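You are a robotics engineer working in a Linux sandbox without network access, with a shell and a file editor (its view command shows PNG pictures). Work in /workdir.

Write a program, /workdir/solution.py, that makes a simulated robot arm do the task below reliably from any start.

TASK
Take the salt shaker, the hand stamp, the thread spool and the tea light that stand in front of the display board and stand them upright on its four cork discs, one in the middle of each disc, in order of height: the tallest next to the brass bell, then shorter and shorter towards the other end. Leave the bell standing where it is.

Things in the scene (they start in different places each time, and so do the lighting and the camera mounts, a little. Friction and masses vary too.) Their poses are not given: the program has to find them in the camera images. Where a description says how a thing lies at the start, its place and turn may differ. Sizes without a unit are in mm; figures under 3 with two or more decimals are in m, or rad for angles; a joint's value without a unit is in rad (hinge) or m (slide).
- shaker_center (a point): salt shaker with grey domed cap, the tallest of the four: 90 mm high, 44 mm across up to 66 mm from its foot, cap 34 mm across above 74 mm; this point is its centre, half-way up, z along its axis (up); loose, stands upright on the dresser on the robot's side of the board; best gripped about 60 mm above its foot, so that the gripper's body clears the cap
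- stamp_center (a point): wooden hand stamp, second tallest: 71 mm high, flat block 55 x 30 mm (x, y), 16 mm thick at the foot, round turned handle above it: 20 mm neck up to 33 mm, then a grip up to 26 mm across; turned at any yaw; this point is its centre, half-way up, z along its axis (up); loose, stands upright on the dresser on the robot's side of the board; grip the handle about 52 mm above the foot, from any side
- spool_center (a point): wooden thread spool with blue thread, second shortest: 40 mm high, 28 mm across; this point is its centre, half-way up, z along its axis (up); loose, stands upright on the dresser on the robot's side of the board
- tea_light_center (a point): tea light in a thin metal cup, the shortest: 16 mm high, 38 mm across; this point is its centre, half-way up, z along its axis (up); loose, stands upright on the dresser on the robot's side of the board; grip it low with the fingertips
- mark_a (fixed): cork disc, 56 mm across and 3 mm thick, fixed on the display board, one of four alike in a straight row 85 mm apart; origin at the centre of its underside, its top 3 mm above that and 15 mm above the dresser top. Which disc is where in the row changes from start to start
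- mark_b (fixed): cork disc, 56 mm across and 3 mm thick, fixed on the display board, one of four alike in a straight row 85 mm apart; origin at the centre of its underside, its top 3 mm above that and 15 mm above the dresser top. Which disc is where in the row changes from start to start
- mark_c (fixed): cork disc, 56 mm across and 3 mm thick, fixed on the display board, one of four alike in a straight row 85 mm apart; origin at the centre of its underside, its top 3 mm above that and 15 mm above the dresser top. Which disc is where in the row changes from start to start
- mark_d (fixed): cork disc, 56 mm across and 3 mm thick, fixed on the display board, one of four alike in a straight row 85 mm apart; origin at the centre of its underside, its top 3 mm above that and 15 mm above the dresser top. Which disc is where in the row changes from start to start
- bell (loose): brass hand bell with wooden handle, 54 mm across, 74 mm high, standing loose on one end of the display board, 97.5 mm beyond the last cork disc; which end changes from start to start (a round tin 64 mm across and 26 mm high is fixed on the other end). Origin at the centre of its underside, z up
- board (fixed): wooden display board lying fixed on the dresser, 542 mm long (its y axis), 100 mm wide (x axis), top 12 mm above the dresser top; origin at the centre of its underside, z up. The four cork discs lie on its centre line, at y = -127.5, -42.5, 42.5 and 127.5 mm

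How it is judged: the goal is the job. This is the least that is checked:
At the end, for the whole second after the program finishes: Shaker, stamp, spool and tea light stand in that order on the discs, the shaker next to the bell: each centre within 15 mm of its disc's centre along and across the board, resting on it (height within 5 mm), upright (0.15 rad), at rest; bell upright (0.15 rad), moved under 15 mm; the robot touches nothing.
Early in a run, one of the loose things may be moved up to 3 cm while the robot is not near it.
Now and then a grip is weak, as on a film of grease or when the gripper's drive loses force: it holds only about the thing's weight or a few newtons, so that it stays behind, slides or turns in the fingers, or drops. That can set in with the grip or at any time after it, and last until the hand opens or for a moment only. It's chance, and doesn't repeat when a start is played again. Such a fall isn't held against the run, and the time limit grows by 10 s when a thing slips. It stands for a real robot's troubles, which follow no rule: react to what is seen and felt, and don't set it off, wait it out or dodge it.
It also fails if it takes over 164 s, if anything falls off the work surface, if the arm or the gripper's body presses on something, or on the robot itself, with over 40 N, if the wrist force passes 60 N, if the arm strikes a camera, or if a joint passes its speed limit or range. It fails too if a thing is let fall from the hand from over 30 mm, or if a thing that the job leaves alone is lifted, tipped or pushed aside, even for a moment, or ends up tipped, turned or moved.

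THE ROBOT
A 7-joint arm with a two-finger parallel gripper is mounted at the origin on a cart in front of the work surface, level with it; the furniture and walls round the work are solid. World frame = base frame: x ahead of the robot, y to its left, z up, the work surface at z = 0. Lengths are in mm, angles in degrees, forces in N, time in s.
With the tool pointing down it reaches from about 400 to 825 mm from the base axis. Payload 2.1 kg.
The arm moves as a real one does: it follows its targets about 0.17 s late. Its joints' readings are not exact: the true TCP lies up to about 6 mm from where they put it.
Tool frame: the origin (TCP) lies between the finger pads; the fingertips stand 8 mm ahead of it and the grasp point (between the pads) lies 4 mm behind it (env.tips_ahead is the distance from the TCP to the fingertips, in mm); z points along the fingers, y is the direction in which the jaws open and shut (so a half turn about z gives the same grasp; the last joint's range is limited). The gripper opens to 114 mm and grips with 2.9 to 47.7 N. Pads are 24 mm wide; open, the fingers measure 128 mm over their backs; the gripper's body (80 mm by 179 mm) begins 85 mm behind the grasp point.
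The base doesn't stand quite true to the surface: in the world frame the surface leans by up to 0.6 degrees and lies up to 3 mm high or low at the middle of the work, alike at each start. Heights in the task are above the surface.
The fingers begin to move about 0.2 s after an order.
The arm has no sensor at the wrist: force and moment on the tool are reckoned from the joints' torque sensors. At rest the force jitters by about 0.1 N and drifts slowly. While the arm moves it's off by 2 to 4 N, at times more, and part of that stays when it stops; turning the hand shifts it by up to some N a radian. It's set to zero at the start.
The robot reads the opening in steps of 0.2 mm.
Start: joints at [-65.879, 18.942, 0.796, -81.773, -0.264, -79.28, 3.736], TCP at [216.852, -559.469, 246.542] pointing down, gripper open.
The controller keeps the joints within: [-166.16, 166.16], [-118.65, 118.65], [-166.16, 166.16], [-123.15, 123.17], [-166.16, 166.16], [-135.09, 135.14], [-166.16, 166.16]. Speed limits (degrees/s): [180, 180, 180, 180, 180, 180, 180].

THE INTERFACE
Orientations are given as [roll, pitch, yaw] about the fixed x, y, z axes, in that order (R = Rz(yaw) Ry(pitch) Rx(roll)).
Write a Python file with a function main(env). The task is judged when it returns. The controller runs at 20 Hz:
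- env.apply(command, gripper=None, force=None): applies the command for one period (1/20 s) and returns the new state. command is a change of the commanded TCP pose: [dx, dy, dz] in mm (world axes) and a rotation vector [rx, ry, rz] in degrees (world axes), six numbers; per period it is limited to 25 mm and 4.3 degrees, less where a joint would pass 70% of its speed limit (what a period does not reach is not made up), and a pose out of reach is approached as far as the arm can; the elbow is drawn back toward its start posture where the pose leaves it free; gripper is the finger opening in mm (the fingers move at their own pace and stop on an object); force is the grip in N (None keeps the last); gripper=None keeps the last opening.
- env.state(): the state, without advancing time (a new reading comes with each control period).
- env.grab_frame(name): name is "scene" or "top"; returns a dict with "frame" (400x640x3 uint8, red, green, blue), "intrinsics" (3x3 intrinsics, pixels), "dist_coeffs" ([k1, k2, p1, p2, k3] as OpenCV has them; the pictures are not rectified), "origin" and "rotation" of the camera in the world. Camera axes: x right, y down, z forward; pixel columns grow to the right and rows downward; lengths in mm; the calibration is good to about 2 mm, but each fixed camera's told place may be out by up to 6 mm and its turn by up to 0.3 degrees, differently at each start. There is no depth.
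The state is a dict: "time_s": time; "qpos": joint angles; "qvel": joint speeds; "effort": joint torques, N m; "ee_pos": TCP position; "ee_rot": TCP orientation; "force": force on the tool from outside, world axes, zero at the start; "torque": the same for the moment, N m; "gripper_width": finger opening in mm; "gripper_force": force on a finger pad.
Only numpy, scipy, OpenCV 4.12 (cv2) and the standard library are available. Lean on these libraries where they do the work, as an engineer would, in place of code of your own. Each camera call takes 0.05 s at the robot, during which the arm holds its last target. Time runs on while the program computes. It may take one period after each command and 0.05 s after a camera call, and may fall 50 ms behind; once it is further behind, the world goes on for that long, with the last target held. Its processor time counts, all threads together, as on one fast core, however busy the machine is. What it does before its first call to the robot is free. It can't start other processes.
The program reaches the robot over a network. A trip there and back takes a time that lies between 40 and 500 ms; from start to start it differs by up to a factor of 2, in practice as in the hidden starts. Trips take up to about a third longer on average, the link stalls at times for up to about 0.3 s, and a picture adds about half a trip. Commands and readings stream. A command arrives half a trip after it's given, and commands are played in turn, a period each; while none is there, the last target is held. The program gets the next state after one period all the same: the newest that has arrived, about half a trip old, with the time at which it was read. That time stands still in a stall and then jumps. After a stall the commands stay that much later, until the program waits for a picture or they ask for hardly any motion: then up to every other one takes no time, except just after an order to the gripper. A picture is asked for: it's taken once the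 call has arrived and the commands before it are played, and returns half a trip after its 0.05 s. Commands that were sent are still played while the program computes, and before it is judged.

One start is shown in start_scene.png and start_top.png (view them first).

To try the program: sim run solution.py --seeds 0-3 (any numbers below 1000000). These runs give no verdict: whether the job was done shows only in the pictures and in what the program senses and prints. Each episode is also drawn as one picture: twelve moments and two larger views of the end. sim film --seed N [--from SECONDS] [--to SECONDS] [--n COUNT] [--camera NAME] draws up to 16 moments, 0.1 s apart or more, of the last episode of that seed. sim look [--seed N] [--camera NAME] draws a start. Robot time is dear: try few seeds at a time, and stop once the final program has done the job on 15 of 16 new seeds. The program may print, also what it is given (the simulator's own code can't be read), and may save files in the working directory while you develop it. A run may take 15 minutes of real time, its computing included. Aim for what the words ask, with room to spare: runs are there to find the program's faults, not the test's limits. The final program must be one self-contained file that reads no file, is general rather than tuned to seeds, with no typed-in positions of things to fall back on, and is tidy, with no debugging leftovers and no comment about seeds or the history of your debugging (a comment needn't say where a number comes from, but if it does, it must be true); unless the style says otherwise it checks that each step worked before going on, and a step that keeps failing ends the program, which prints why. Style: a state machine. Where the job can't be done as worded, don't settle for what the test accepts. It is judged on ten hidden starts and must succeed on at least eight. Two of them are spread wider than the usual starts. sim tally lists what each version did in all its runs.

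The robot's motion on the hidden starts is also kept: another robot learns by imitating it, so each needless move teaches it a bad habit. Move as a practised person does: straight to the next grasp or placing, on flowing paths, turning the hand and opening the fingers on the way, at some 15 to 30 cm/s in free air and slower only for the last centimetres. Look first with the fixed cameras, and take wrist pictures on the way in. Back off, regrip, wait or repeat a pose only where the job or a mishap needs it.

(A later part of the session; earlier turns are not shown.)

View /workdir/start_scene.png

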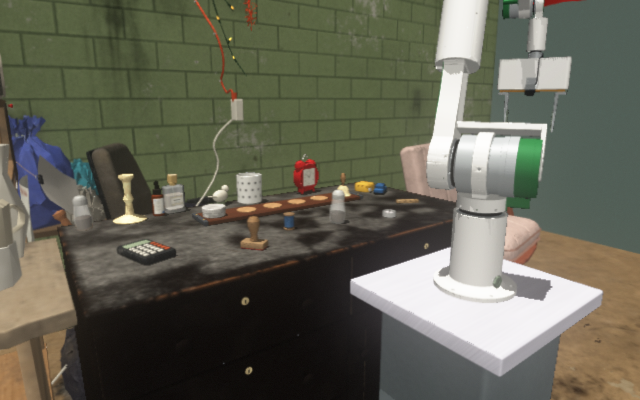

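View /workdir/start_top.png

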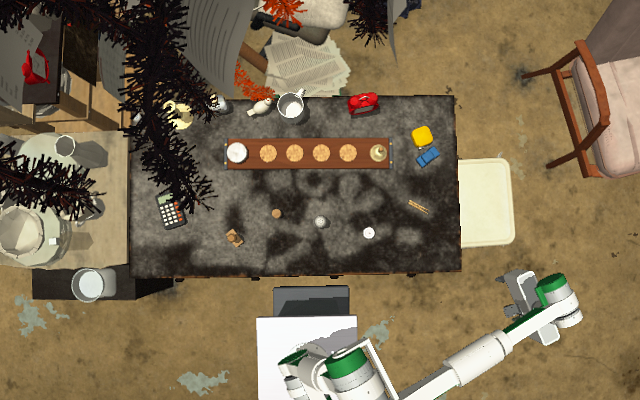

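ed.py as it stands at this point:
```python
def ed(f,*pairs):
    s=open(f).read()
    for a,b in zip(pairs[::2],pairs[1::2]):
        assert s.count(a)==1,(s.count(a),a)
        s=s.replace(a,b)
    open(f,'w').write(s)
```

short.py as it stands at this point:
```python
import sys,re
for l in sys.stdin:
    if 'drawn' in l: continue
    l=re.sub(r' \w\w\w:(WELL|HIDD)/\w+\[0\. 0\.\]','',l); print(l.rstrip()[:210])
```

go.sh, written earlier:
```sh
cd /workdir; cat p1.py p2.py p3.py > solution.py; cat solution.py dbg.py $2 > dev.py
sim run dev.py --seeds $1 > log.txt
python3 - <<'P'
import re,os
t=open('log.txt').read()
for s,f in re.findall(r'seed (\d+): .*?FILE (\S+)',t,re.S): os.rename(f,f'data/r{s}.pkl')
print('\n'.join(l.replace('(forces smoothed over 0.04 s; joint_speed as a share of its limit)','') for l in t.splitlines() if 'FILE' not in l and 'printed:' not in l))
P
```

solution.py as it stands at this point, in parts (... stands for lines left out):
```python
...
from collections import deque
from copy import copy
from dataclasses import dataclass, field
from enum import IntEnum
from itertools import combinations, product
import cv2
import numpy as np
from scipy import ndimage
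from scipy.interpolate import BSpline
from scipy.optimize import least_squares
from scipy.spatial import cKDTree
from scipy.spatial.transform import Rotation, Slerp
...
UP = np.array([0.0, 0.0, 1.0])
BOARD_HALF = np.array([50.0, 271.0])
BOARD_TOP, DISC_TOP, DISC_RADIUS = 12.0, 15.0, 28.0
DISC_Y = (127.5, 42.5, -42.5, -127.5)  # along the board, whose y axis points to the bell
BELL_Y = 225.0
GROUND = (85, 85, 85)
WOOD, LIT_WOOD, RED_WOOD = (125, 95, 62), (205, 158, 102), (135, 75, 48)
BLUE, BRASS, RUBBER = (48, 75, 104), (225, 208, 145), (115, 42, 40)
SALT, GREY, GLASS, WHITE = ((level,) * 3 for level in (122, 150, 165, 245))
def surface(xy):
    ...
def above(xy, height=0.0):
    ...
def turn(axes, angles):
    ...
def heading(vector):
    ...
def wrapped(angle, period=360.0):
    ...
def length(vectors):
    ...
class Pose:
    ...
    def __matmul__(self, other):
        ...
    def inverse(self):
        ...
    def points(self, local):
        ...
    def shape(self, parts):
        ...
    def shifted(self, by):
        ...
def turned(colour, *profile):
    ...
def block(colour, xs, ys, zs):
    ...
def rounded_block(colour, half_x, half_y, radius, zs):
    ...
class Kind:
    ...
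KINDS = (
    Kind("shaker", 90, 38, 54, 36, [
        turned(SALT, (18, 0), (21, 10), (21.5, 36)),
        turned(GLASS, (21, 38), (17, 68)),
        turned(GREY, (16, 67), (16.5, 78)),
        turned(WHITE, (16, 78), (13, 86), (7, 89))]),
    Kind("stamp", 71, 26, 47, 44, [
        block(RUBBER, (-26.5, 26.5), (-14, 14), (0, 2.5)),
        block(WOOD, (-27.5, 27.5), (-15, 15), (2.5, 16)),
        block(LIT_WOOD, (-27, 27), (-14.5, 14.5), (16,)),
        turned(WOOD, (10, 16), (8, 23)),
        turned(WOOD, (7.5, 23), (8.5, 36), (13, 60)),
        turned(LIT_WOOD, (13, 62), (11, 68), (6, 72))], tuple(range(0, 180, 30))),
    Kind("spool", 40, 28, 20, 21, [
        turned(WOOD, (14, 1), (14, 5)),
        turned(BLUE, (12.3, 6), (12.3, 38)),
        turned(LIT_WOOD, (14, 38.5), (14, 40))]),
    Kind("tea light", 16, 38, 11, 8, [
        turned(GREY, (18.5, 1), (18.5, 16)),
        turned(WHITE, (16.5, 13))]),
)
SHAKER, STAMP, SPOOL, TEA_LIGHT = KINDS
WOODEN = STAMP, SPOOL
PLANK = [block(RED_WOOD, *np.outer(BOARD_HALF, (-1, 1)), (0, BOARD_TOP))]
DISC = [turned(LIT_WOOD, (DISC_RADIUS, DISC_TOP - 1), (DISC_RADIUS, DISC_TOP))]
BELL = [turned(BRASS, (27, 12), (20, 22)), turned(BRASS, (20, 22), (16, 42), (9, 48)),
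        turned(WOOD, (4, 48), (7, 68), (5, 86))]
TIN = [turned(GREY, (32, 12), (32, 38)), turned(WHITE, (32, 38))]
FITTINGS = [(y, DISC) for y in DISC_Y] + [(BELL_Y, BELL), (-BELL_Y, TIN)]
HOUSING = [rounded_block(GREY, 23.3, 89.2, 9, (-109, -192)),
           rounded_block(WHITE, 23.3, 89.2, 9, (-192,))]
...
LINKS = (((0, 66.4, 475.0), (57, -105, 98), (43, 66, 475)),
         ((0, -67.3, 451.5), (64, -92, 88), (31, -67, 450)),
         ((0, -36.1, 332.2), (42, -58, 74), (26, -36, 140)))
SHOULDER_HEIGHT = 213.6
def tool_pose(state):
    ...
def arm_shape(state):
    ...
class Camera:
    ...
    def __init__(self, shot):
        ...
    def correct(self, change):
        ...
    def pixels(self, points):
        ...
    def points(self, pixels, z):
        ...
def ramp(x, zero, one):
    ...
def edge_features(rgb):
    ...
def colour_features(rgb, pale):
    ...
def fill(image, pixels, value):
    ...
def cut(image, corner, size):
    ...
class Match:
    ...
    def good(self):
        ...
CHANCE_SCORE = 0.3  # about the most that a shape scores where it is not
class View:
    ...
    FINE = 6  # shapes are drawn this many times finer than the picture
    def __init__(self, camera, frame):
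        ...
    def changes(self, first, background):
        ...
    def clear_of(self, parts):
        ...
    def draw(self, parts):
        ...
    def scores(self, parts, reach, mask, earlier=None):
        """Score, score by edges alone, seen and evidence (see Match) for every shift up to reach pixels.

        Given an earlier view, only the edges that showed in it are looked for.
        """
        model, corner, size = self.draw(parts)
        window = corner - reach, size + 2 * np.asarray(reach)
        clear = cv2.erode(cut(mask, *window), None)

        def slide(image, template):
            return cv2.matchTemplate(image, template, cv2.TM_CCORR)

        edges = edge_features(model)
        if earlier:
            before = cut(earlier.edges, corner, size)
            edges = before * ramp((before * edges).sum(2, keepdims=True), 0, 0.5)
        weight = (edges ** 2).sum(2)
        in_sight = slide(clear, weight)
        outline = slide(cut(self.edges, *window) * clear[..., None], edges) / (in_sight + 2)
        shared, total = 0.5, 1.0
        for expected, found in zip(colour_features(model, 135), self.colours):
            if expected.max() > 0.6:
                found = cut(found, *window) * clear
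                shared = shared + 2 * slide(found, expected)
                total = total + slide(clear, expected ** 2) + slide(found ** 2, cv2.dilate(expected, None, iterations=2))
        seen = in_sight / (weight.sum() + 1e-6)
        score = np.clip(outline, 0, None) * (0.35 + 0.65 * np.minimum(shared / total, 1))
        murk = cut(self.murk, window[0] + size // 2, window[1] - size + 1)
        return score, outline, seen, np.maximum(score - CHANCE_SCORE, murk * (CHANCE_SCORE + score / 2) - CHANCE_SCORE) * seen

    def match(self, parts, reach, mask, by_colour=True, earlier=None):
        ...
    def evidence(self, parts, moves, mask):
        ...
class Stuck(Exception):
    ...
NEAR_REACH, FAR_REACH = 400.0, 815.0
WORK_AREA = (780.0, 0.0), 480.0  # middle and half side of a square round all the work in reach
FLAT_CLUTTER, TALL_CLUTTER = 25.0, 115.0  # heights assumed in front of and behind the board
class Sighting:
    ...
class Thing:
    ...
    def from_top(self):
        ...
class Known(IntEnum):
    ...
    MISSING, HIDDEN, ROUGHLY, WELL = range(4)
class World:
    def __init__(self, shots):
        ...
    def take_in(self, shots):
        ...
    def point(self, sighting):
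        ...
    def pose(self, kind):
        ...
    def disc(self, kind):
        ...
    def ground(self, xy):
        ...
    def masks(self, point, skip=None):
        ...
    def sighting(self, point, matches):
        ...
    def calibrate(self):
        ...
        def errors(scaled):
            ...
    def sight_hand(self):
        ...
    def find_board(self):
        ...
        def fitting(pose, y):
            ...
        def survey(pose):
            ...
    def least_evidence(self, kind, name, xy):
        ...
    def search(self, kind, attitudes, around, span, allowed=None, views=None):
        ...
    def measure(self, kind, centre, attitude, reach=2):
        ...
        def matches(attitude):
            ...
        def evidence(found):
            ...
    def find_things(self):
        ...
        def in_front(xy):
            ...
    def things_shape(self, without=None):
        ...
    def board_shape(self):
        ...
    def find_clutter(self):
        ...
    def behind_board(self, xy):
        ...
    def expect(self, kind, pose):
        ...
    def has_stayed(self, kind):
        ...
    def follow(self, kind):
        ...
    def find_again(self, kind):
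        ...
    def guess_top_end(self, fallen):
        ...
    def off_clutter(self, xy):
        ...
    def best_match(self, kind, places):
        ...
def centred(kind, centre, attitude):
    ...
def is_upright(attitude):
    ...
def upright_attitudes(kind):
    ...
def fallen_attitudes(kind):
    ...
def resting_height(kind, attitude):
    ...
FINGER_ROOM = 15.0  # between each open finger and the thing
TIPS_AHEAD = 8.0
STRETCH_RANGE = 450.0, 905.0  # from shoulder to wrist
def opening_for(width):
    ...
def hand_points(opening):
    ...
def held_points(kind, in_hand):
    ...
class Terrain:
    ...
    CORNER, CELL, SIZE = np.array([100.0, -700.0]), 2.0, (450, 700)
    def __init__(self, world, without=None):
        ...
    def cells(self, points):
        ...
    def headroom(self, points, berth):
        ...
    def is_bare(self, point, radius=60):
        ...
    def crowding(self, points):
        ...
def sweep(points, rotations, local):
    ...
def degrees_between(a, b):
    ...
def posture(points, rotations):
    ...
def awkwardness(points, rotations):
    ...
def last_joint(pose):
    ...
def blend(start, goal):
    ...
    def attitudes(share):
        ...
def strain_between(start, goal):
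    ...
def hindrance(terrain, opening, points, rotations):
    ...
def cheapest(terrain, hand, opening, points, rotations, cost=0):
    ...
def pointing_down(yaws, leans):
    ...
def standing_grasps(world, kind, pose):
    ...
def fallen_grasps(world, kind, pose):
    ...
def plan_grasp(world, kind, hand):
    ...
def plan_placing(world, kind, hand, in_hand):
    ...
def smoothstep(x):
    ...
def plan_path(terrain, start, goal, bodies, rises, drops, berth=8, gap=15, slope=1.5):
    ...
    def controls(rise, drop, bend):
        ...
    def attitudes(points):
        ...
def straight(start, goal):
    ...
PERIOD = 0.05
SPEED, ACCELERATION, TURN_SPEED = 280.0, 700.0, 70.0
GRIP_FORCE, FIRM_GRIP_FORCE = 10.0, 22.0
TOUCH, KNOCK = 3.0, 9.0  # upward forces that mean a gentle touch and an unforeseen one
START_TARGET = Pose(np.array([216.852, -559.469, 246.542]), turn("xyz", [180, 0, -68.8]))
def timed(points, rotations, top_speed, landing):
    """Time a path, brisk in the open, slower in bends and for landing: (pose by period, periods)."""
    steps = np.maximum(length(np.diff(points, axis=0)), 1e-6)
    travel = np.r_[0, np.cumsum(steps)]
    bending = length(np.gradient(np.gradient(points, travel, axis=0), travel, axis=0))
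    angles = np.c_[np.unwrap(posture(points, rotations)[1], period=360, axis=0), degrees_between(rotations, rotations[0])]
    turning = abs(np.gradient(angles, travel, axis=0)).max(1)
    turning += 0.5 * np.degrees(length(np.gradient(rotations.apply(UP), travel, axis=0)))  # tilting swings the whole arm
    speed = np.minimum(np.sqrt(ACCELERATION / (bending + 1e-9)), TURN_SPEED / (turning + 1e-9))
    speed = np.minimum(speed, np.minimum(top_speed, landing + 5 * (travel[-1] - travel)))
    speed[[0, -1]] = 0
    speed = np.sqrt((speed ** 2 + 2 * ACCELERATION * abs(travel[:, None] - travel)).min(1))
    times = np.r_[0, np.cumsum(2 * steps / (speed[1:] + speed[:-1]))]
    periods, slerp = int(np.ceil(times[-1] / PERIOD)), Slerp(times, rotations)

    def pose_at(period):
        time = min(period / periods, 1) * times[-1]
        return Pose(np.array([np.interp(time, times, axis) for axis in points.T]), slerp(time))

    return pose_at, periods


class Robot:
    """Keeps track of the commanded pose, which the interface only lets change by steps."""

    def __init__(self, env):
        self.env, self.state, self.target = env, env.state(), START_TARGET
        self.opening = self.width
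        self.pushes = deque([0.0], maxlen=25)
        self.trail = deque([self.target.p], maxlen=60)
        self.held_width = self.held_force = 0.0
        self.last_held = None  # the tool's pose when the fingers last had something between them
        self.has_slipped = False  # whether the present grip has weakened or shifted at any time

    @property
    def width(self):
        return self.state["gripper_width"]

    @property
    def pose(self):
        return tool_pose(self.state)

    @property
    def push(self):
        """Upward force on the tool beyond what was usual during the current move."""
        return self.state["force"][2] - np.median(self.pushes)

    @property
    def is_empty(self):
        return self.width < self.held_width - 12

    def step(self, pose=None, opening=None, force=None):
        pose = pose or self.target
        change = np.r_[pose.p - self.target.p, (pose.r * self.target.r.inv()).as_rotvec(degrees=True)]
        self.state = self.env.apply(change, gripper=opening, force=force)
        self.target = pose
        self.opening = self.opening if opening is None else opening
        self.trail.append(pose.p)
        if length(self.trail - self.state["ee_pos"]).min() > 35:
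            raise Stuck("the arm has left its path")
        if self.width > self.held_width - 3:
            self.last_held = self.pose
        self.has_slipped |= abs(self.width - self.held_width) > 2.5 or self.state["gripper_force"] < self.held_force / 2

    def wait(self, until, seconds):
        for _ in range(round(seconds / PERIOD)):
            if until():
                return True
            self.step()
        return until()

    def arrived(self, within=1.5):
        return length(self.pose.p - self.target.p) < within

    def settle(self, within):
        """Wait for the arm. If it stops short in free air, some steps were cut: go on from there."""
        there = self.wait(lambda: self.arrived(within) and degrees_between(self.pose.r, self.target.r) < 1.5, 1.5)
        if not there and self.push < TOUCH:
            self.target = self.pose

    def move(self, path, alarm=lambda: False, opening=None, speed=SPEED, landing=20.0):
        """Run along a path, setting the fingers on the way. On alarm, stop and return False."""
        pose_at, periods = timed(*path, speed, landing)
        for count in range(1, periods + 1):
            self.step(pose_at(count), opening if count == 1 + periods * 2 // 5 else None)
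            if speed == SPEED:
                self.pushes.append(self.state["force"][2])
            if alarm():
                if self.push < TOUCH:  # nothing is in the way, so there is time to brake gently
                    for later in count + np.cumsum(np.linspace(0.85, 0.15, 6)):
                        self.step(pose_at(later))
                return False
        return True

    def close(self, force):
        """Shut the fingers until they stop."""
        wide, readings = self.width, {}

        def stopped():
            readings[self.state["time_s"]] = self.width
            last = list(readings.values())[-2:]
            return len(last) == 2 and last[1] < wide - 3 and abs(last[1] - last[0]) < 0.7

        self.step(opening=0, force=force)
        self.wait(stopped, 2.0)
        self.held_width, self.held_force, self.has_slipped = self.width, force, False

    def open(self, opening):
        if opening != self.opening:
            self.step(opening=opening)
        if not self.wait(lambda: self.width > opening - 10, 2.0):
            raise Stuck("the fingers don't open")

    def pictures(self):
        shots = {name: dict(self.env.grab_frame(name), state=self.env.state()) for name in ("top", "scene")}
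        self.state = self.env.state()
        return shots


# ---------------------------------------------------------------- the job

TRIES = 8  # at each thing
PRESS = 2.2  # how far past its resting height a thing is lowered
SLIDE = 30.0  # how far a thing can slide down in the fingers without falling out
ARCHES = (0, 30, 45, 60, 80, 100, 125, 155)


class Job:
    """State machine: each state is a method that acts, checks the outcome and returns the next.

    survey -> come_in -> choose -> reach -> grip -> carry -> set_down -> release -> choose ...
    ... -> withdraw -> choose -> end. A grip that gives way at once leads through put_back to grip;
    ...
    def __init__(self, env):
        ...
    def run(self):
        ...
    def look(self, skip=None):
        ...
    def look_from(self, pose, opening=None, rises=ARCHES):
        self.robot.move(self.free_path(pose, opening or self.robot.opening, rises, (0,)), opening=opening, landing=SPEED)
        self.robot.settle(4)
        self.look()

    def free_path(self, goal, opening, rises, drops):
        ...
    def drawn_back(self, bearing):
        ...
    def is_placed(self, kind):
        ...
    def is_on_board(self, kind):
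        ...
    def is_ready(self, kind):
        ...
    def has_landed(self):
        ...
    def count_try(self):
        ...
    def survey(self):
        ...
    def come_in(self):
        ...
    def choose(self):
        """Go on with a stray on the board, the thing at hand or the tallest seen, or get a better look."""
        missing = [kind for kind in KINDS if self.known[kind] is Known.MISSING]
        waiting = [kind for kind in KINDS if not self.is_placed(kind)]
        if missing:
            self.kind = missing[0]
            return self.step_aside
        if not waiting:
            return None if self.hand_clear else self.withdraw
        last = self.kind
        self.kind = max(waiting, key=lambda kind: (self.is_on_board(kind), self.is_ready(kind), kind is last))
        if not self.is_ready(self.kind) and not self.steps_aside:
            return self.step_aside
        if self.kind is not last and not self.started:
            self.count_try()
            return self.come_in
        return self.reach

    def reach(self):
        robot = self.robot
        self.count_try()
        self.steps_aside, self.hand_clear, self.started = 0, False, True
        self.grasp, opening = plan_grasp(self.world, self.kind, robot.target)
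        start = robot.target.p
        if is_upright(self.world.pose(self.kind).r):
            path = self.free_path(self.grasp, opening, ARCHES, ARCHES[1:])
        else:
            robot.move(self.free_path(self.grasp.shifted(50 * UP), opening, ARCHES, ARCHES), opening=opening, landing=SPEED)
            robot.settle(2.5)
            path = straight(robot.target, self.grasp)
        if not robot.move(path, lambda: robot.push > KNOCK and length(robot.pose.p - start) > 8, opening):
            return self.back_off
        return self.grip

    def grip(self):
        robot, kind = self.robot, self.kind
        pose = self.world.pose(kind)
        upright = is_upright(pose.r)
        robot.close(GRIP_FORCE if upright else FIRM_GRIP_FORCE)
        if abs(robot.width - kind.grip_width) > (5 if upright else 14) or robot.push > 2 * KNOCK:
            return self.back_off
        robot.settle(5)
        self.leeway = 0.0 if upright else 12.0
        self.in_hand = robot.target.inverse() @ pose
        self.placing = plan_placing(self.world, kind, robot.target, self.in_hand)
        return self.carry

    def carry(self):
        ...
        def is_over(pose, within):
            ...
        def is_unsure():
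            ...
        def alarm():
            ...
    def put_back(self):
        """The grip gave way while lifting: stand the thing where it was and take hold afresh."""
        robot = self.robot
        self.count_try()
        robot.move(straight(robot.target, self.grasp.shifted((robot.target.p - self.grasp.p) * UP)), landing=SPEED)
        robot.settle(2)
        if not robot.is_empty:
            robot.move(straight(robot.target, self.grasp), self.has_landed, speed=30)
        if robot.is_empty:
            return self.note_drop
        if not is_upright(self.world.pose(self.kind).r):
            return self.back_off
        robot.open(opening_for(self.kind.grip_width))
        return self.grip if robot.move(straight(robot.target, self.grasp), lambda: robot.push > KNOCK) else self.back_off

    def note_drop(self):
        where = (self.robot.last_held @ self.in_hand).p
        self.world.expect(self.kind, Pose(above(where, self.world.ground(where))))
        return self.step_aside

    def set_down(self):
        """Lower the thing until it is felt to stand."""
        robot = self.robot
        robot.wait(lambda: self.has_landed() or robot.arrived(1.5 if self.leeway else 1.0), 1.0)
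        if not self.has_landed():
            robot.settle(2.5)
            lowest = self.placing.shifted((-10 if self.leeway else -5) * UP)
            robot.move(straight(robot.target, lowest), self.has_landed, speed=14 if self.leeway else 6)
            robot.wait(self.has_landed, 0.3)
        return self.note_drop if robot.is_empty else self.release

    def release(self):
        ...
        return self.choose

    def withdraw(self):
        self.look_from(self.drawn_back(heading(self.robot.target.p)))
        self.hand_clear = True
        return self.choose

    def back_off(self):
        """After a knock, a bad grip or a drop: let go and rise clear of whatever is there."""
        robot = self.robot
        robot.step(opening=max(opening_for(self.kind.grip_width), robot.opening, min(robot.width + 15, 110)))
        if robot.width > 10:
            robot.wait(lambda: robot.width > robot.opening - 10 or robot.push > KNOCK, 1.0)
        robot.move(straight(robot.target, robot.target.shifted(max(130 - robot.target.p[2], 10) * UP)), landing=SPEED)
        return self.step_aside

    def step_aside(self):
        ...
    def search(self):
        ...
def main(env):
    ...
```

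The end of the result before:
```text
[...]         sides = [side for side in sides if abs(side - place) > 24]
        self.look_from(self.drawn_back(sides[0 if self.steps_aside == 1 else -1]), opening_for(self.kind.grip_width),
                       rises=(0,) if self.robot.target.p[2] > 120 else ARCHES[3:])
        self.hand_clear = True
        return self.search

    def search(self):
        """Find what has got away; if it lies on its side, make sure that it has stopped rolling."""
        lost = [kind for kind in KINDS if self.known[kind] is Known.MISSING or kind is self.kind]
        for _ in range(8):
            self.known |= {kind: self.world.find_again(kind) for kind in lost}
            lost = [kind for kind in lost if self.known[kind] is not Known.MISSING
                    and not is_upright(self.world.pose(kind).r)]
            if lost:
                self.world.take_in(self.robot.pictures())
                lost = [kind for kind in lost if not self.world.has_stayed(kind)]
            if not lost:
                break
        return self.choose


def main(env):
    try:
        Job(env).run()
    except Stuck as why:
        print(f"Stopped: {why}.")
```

```bash
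cd /workdir; python3 - <<'E'
from ed import ed
ed('p3.py',
"""    angles = np.c_[np.unwrap(posture(points, rotations)[1], period=360, axis=0), degrees_between(rotations, rotations[0])]
    turning = abs(np.gradient(angles, travel, axis=0)).max(1)
    turning += 0.5 * np.degrees(length(np.gradient(rotations.apply(UP), travel, axis=0)))  # tilting swings the whole arm
""","""    wrist = np.unwrap(posture(points, rotations)[1], period=360, axis=0)
    turning = abs(np.gradient(np.c_[wrist, degrees_between(rotations, rotations[0])], travel, axis=0)).max(1)
    # Tilting the hand swings the whole arm, so it counts for more than turning it.
    turning += 0.5 * np.degrees(length(np.gradient(rotations.apply(UP), travel, axis=0)))
""",
'''    def close(self, force):
        """Shut the fingers until they stop."""''','''    def close(self, force, meanwhile=None):
        """Shut the fingers until they stop, and call meanwhile as they go."""''',
"        self.wait(stopped, 2.0)\n","        if meanwhile:\n            meanwhile()\n        self.wait(stopped, 2.0)\n",
"    def wait(self,",'''    def tare(self):
        self.pushes = deque([self.state["force"][2]], maxlen=25)

    def wait(self,''',"        self.pushes = deque([0.0], maxlen=25)\n","",
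"at any time\n","at any time\n        self.tare()\n","def arrived(self, within=1.5)","def arrived(self, within)",
"""        self.robot.move(self.free_path(pose, opening or self.robot.opening, rises, (0,)), opening=opening, landing=SPEED)
""","""        path = self.free_path(pose, opening or self.robot.opening, rises, (0,))
        self.robot.move(path, opening=opening, landing=SPEED)
""",
"""            robot.move(self.free_path(self.grasp.shifted(50 * UP), opening, ARCHES, ARCHES), opening=opening, landing=SPEED)
""","""            over = self.grasp.shifted(50 * UP)
            robot.move(self.free_path(over, opening, ARCHES, ARCHES), opening=opening, landing=SPEED)
""",
"""> 8, opening):
""","""> 8, opening):
            print(f"The hand met something on its way to the {self.kind.name}.")
""",
"""        robot.close(GRIP_FORCE if upright else FIRM_GRIP_FORCE)
""","""        # Things may get moved early on, so the first closing of the fingers is used for a look round.
        first = not any(map(self.is_placed, KINDS))
        robot.close(GRIP_FORCE if upright else FIRM_GRIP_FORCE, (lambda: self.look(skip=kind)) if first else None)
""",
"""> 2 * KNOCK:
""","""> 2 * KNOCK:
            print(f"The fingers did not close properly on the {kind.name}.")
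""",
"""            self.count_try()
            self.leeway = SLIDE
""","""            print(f"The {kind.name} may have slid in the fingers; landing it by feel.")
            self.count_try()
            self.leeway = SLIDE
""",
"""        robot = self.robot
        self.count_try()
        robot.move(straight(robot.target, self.grasp.shifted(""","""        robot = self.robot
        print(f"The grip on the {self.kind.name} gave way.")
        self.count_try()
        robot.move(straight(robot.target, self.grasp.shifted(""",
"        robot.settle(2)\n","        robot.settle(2)\n        robot.tare()\n",
"    def note_drop(self):\n","    def note_drop(self):\n        print(f\"The {self.kind.name} has slipped out of the fingers.\")\n",
"""        robot.wait(lambda: self.has_landed() or robot.arrived(1.5 if self.leeway else 1.0), 1.0)
""","""        if not self.leeway:
            robot.wait(lambda: self.has_landed() or robot.arrived(1.0), 1.0)
        else:
            robot.wait(lambda: robot.push > KNOCK or robot.arrived(1.5), 1.0)
            if robot.push < KNOCK:
                robot.tare()
""",
"After a knock, a bad grip or a drop:","After a knock or a bad grip:",
"""        if not waiting:
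            return None if self.hand_clear else self.withdraw
""","""        if not waiting:
            return self.finish if self.hand_clear else self.withdraw
""","    def back_off(self):",'''    def finish(self):
        hidden = [kind.name for kind in KINDS if self.known[kind] is Known.HIDDEN]
        print("All four are on their discs." + (f" Not seen in the last look: {', '.join(hidden)}." if hidden else ""))

    def back_off(self):''',"choose -> end.","choose -> finish.")
s=open('p1.py').read().splitlines(); print(*[l for l in s if len(l)>120],sep='\n')
ed('p1.py',"""                total = total + slide(clear, expected ** 2) + slide(found ** 2, cv2.dilate(expected, None, iterations=2))
""","""                around = cv2.dilate(expected, None, iterations=2)
                total = total + slide(clear, expected ** 2) + slide(found ** 2, around)
""","""        return score, outline, seen, np.maximum(score - CHANCE_SCORE, murk * (CHANCE_SCORE + score / 2) - CHANCE_SCORE) * seen
""","""        evidence = (np.maximum(score, murk * (CHANCE_SCORE + score / 2)) - CHANCE_SCORE) * seen
        return score, outline, seen, evidence
""")
E
bash go.sh 49,50 | python3 short.py;  bash go.sh 28 hook5.py | python3 short.py | grep -v "^ *look"; awk 'length>120' solution.py
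```

```text
                total = total + slide(clear, expected ** 2) + slide(found ** 2, cv2.dilate(expected, None, iterations=2))
        return score, outline, seen, np.maximum(score - CHANCE_SCORE, murk * (CHANCE_SCORE + score / 2) - CHANCE_SCORE) * seen
seed 49: ran (37.88 s, 3.5 s of it while the program computed)
  peaks : {'wrist_N': 7.1, 'joint_speed': 0.25}
      look t=4.6 hand=ts cal[ 2.  -1.4] tea:WELL/ts[-17.4  -2.8]
      look t=6.0 hand=ts cal[-0.   0.1]
    8.5 stamp w 25.7/25.7 dz -0.1 tgt -2.2 push 4.1  look t=9.0 hand=ts cal[ 0.3 -0.5]
    13.6 shaker w 35.7/35.7 dz -0.0 tgt -2.2 push 3.1  look t=14.0 hand=ts cal[0. 0.]
    19.1 spool w 27.7/27.7 dz 0.2 tgt -2.2 push 4.0  look t=19.6 hand=ts cal[-0.  -0.4]
    19.9 >> step_aside tea light w 57.9 [665.8 130.1  32.2]
      look t=22.6 hand=ts cal[-0. -0.]
    22.6 >> search tea light w 67.9 [ 400.7 -156.5  140.1]
      find_again tea light WELL [436.1 163.7   0.9] axis [0. 0. 1.] ['top', 'scene'] 0.1s
    26.0 >> put_back tea light w 27.7 [436.2 163.3  26.4]
    The grip on the tea light gave way.
    26.5 >> note_drop tea light w 0.4 [436.3 164.   38.2]
    The tea light has slipped out of the fingers.
    26.5 >> step_aside tea light w 0.4 [436.3 164.   38.2]
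      look t=28.6 hand=ts cal[0.2 0. ]
    28.6 >> search tea light w 67.9 [304.1 303.7 140.8]
      find_again tea light WELL [435.4 163.2   0.9] axis [0. 0. 1.] ['top', 'scene'] 0.1s
    33.2 tea light w 36.9/36.9 dz 0.2 tgt -2.2 push 4.1  look t=33.7 hand=ts cal[ 0.1 -0.4]
      look t=36.2 hand=ts cal[0.  0.1]
    36.2 >> finish tea light w 67.9 [408.9 132.7 140. ]
    All four are on their discs.
    final ts[ 0.4 -1.2] s[-9.7  5.6] s[0.6 3. ] ts[1.8 0.9]
    bell px 0.0 0.1
seed 50: ran (29.62 s, 2.73 s of it while the program computed)
  peaks : {'wrist_N': 9.96, 'joint_speed': 0.23}
      look t=4.9 hand=ts cal[ 3.9 -2.5] sha:WELL/ts[-17.2  -1.4]
      look t=6.5 hand=ts cal[ 0.8 -0.2]
    8.7 stamp w 24.9/24.9 dz 0.1 tgt -2.2 push 5.6  look t=9.3 hand=ts cal[ 0.3 -0.3]
    13.9 shaker w 35.9/35.9 dz -0.4 tgt -2.2 push 3.9  look t=14.5 hand=ts cal[ 0.  -0.1]
    19.8 spool w 27.7/27.7 dz -0.7 tgt -2.2 push 3.6  look t=20.4 hand=ts cal[-0.1  0. ]
    25.1 tea light w 36.9/35.9 dz 0.7 tgt -2.2 push 3.5  look t=25.6 hand=ts cal[-0.1  0. ]
      look t=27.9 hand=ts cal[-0.1  0.1]
    27.9 >> finish tea light w 67.9 [425.6 -60.8 139.9]
    All four are on their discs.
    final ts[1.  0.2] s[-0.3  0.8] s[ 3.5 -0.1] ts[1.  0.4]
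    bell px 0.0 0.1
2 run
seed 28: ran (39.38 s, 2.66 s of it while the program computed)
  peaks : {'wrist_N': 23.18, 'joint_speed': 0.21}
      WEAK at grip stamp
    6.0 >> put_back stamp w 26.1 [ 394.2 -277.6   49. ]
    The grip on the stamp gave way.
    10.6 stamp w 25.3/25.3 dz -0.7 tgt -2.2 push 3.3  look t=11.0 hand=ts cal[ 0.6 -1.2]
    14.1 >> put_back shaker w 34.3 [542.5 -96.8  64. ]
    The grip on the shaker gave way.
      WEAK at grip shaker
    17.0 >> put_back shaker w 36.9 [543.  -96.9  54.9]
    The grip on the shaker gave way.
      WEAK shaker
    The shaker may have slid in the fingers; landing it by feel.
    23.1 shaker w 36.3/36.9 dz -0.1 tgt -4.2 push 3.2  look t=23.5 hand=ts cal[ 0.1 -0.6]
    29.6 spool w 27.7/27.7 dz -4.8 tgt -5.0 push 2.2  look t=30.1 hand=ts cal[ 0.4 -0.5]
    34.8 tea light w 36.7/36.7 dz -0.2 tgt -2.2 push 3.3  look t=35.3 hand=ts cal[ 0.3 -0.3]
    37.8 >> finish tea light w 67.9 [426.   57.3 140. ]
    All four are on their discs.
    final ts[-0.6  0. ] s[-3.   2.5] s[ 1.9 -0. ] ts[0.7 0.9]
    bell px 0.0 0.1
1 run
        return self.grip if robot.move(straight(robot.target, self.grasp), lambda: robot.push > KNOCK) else self.back_off
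```

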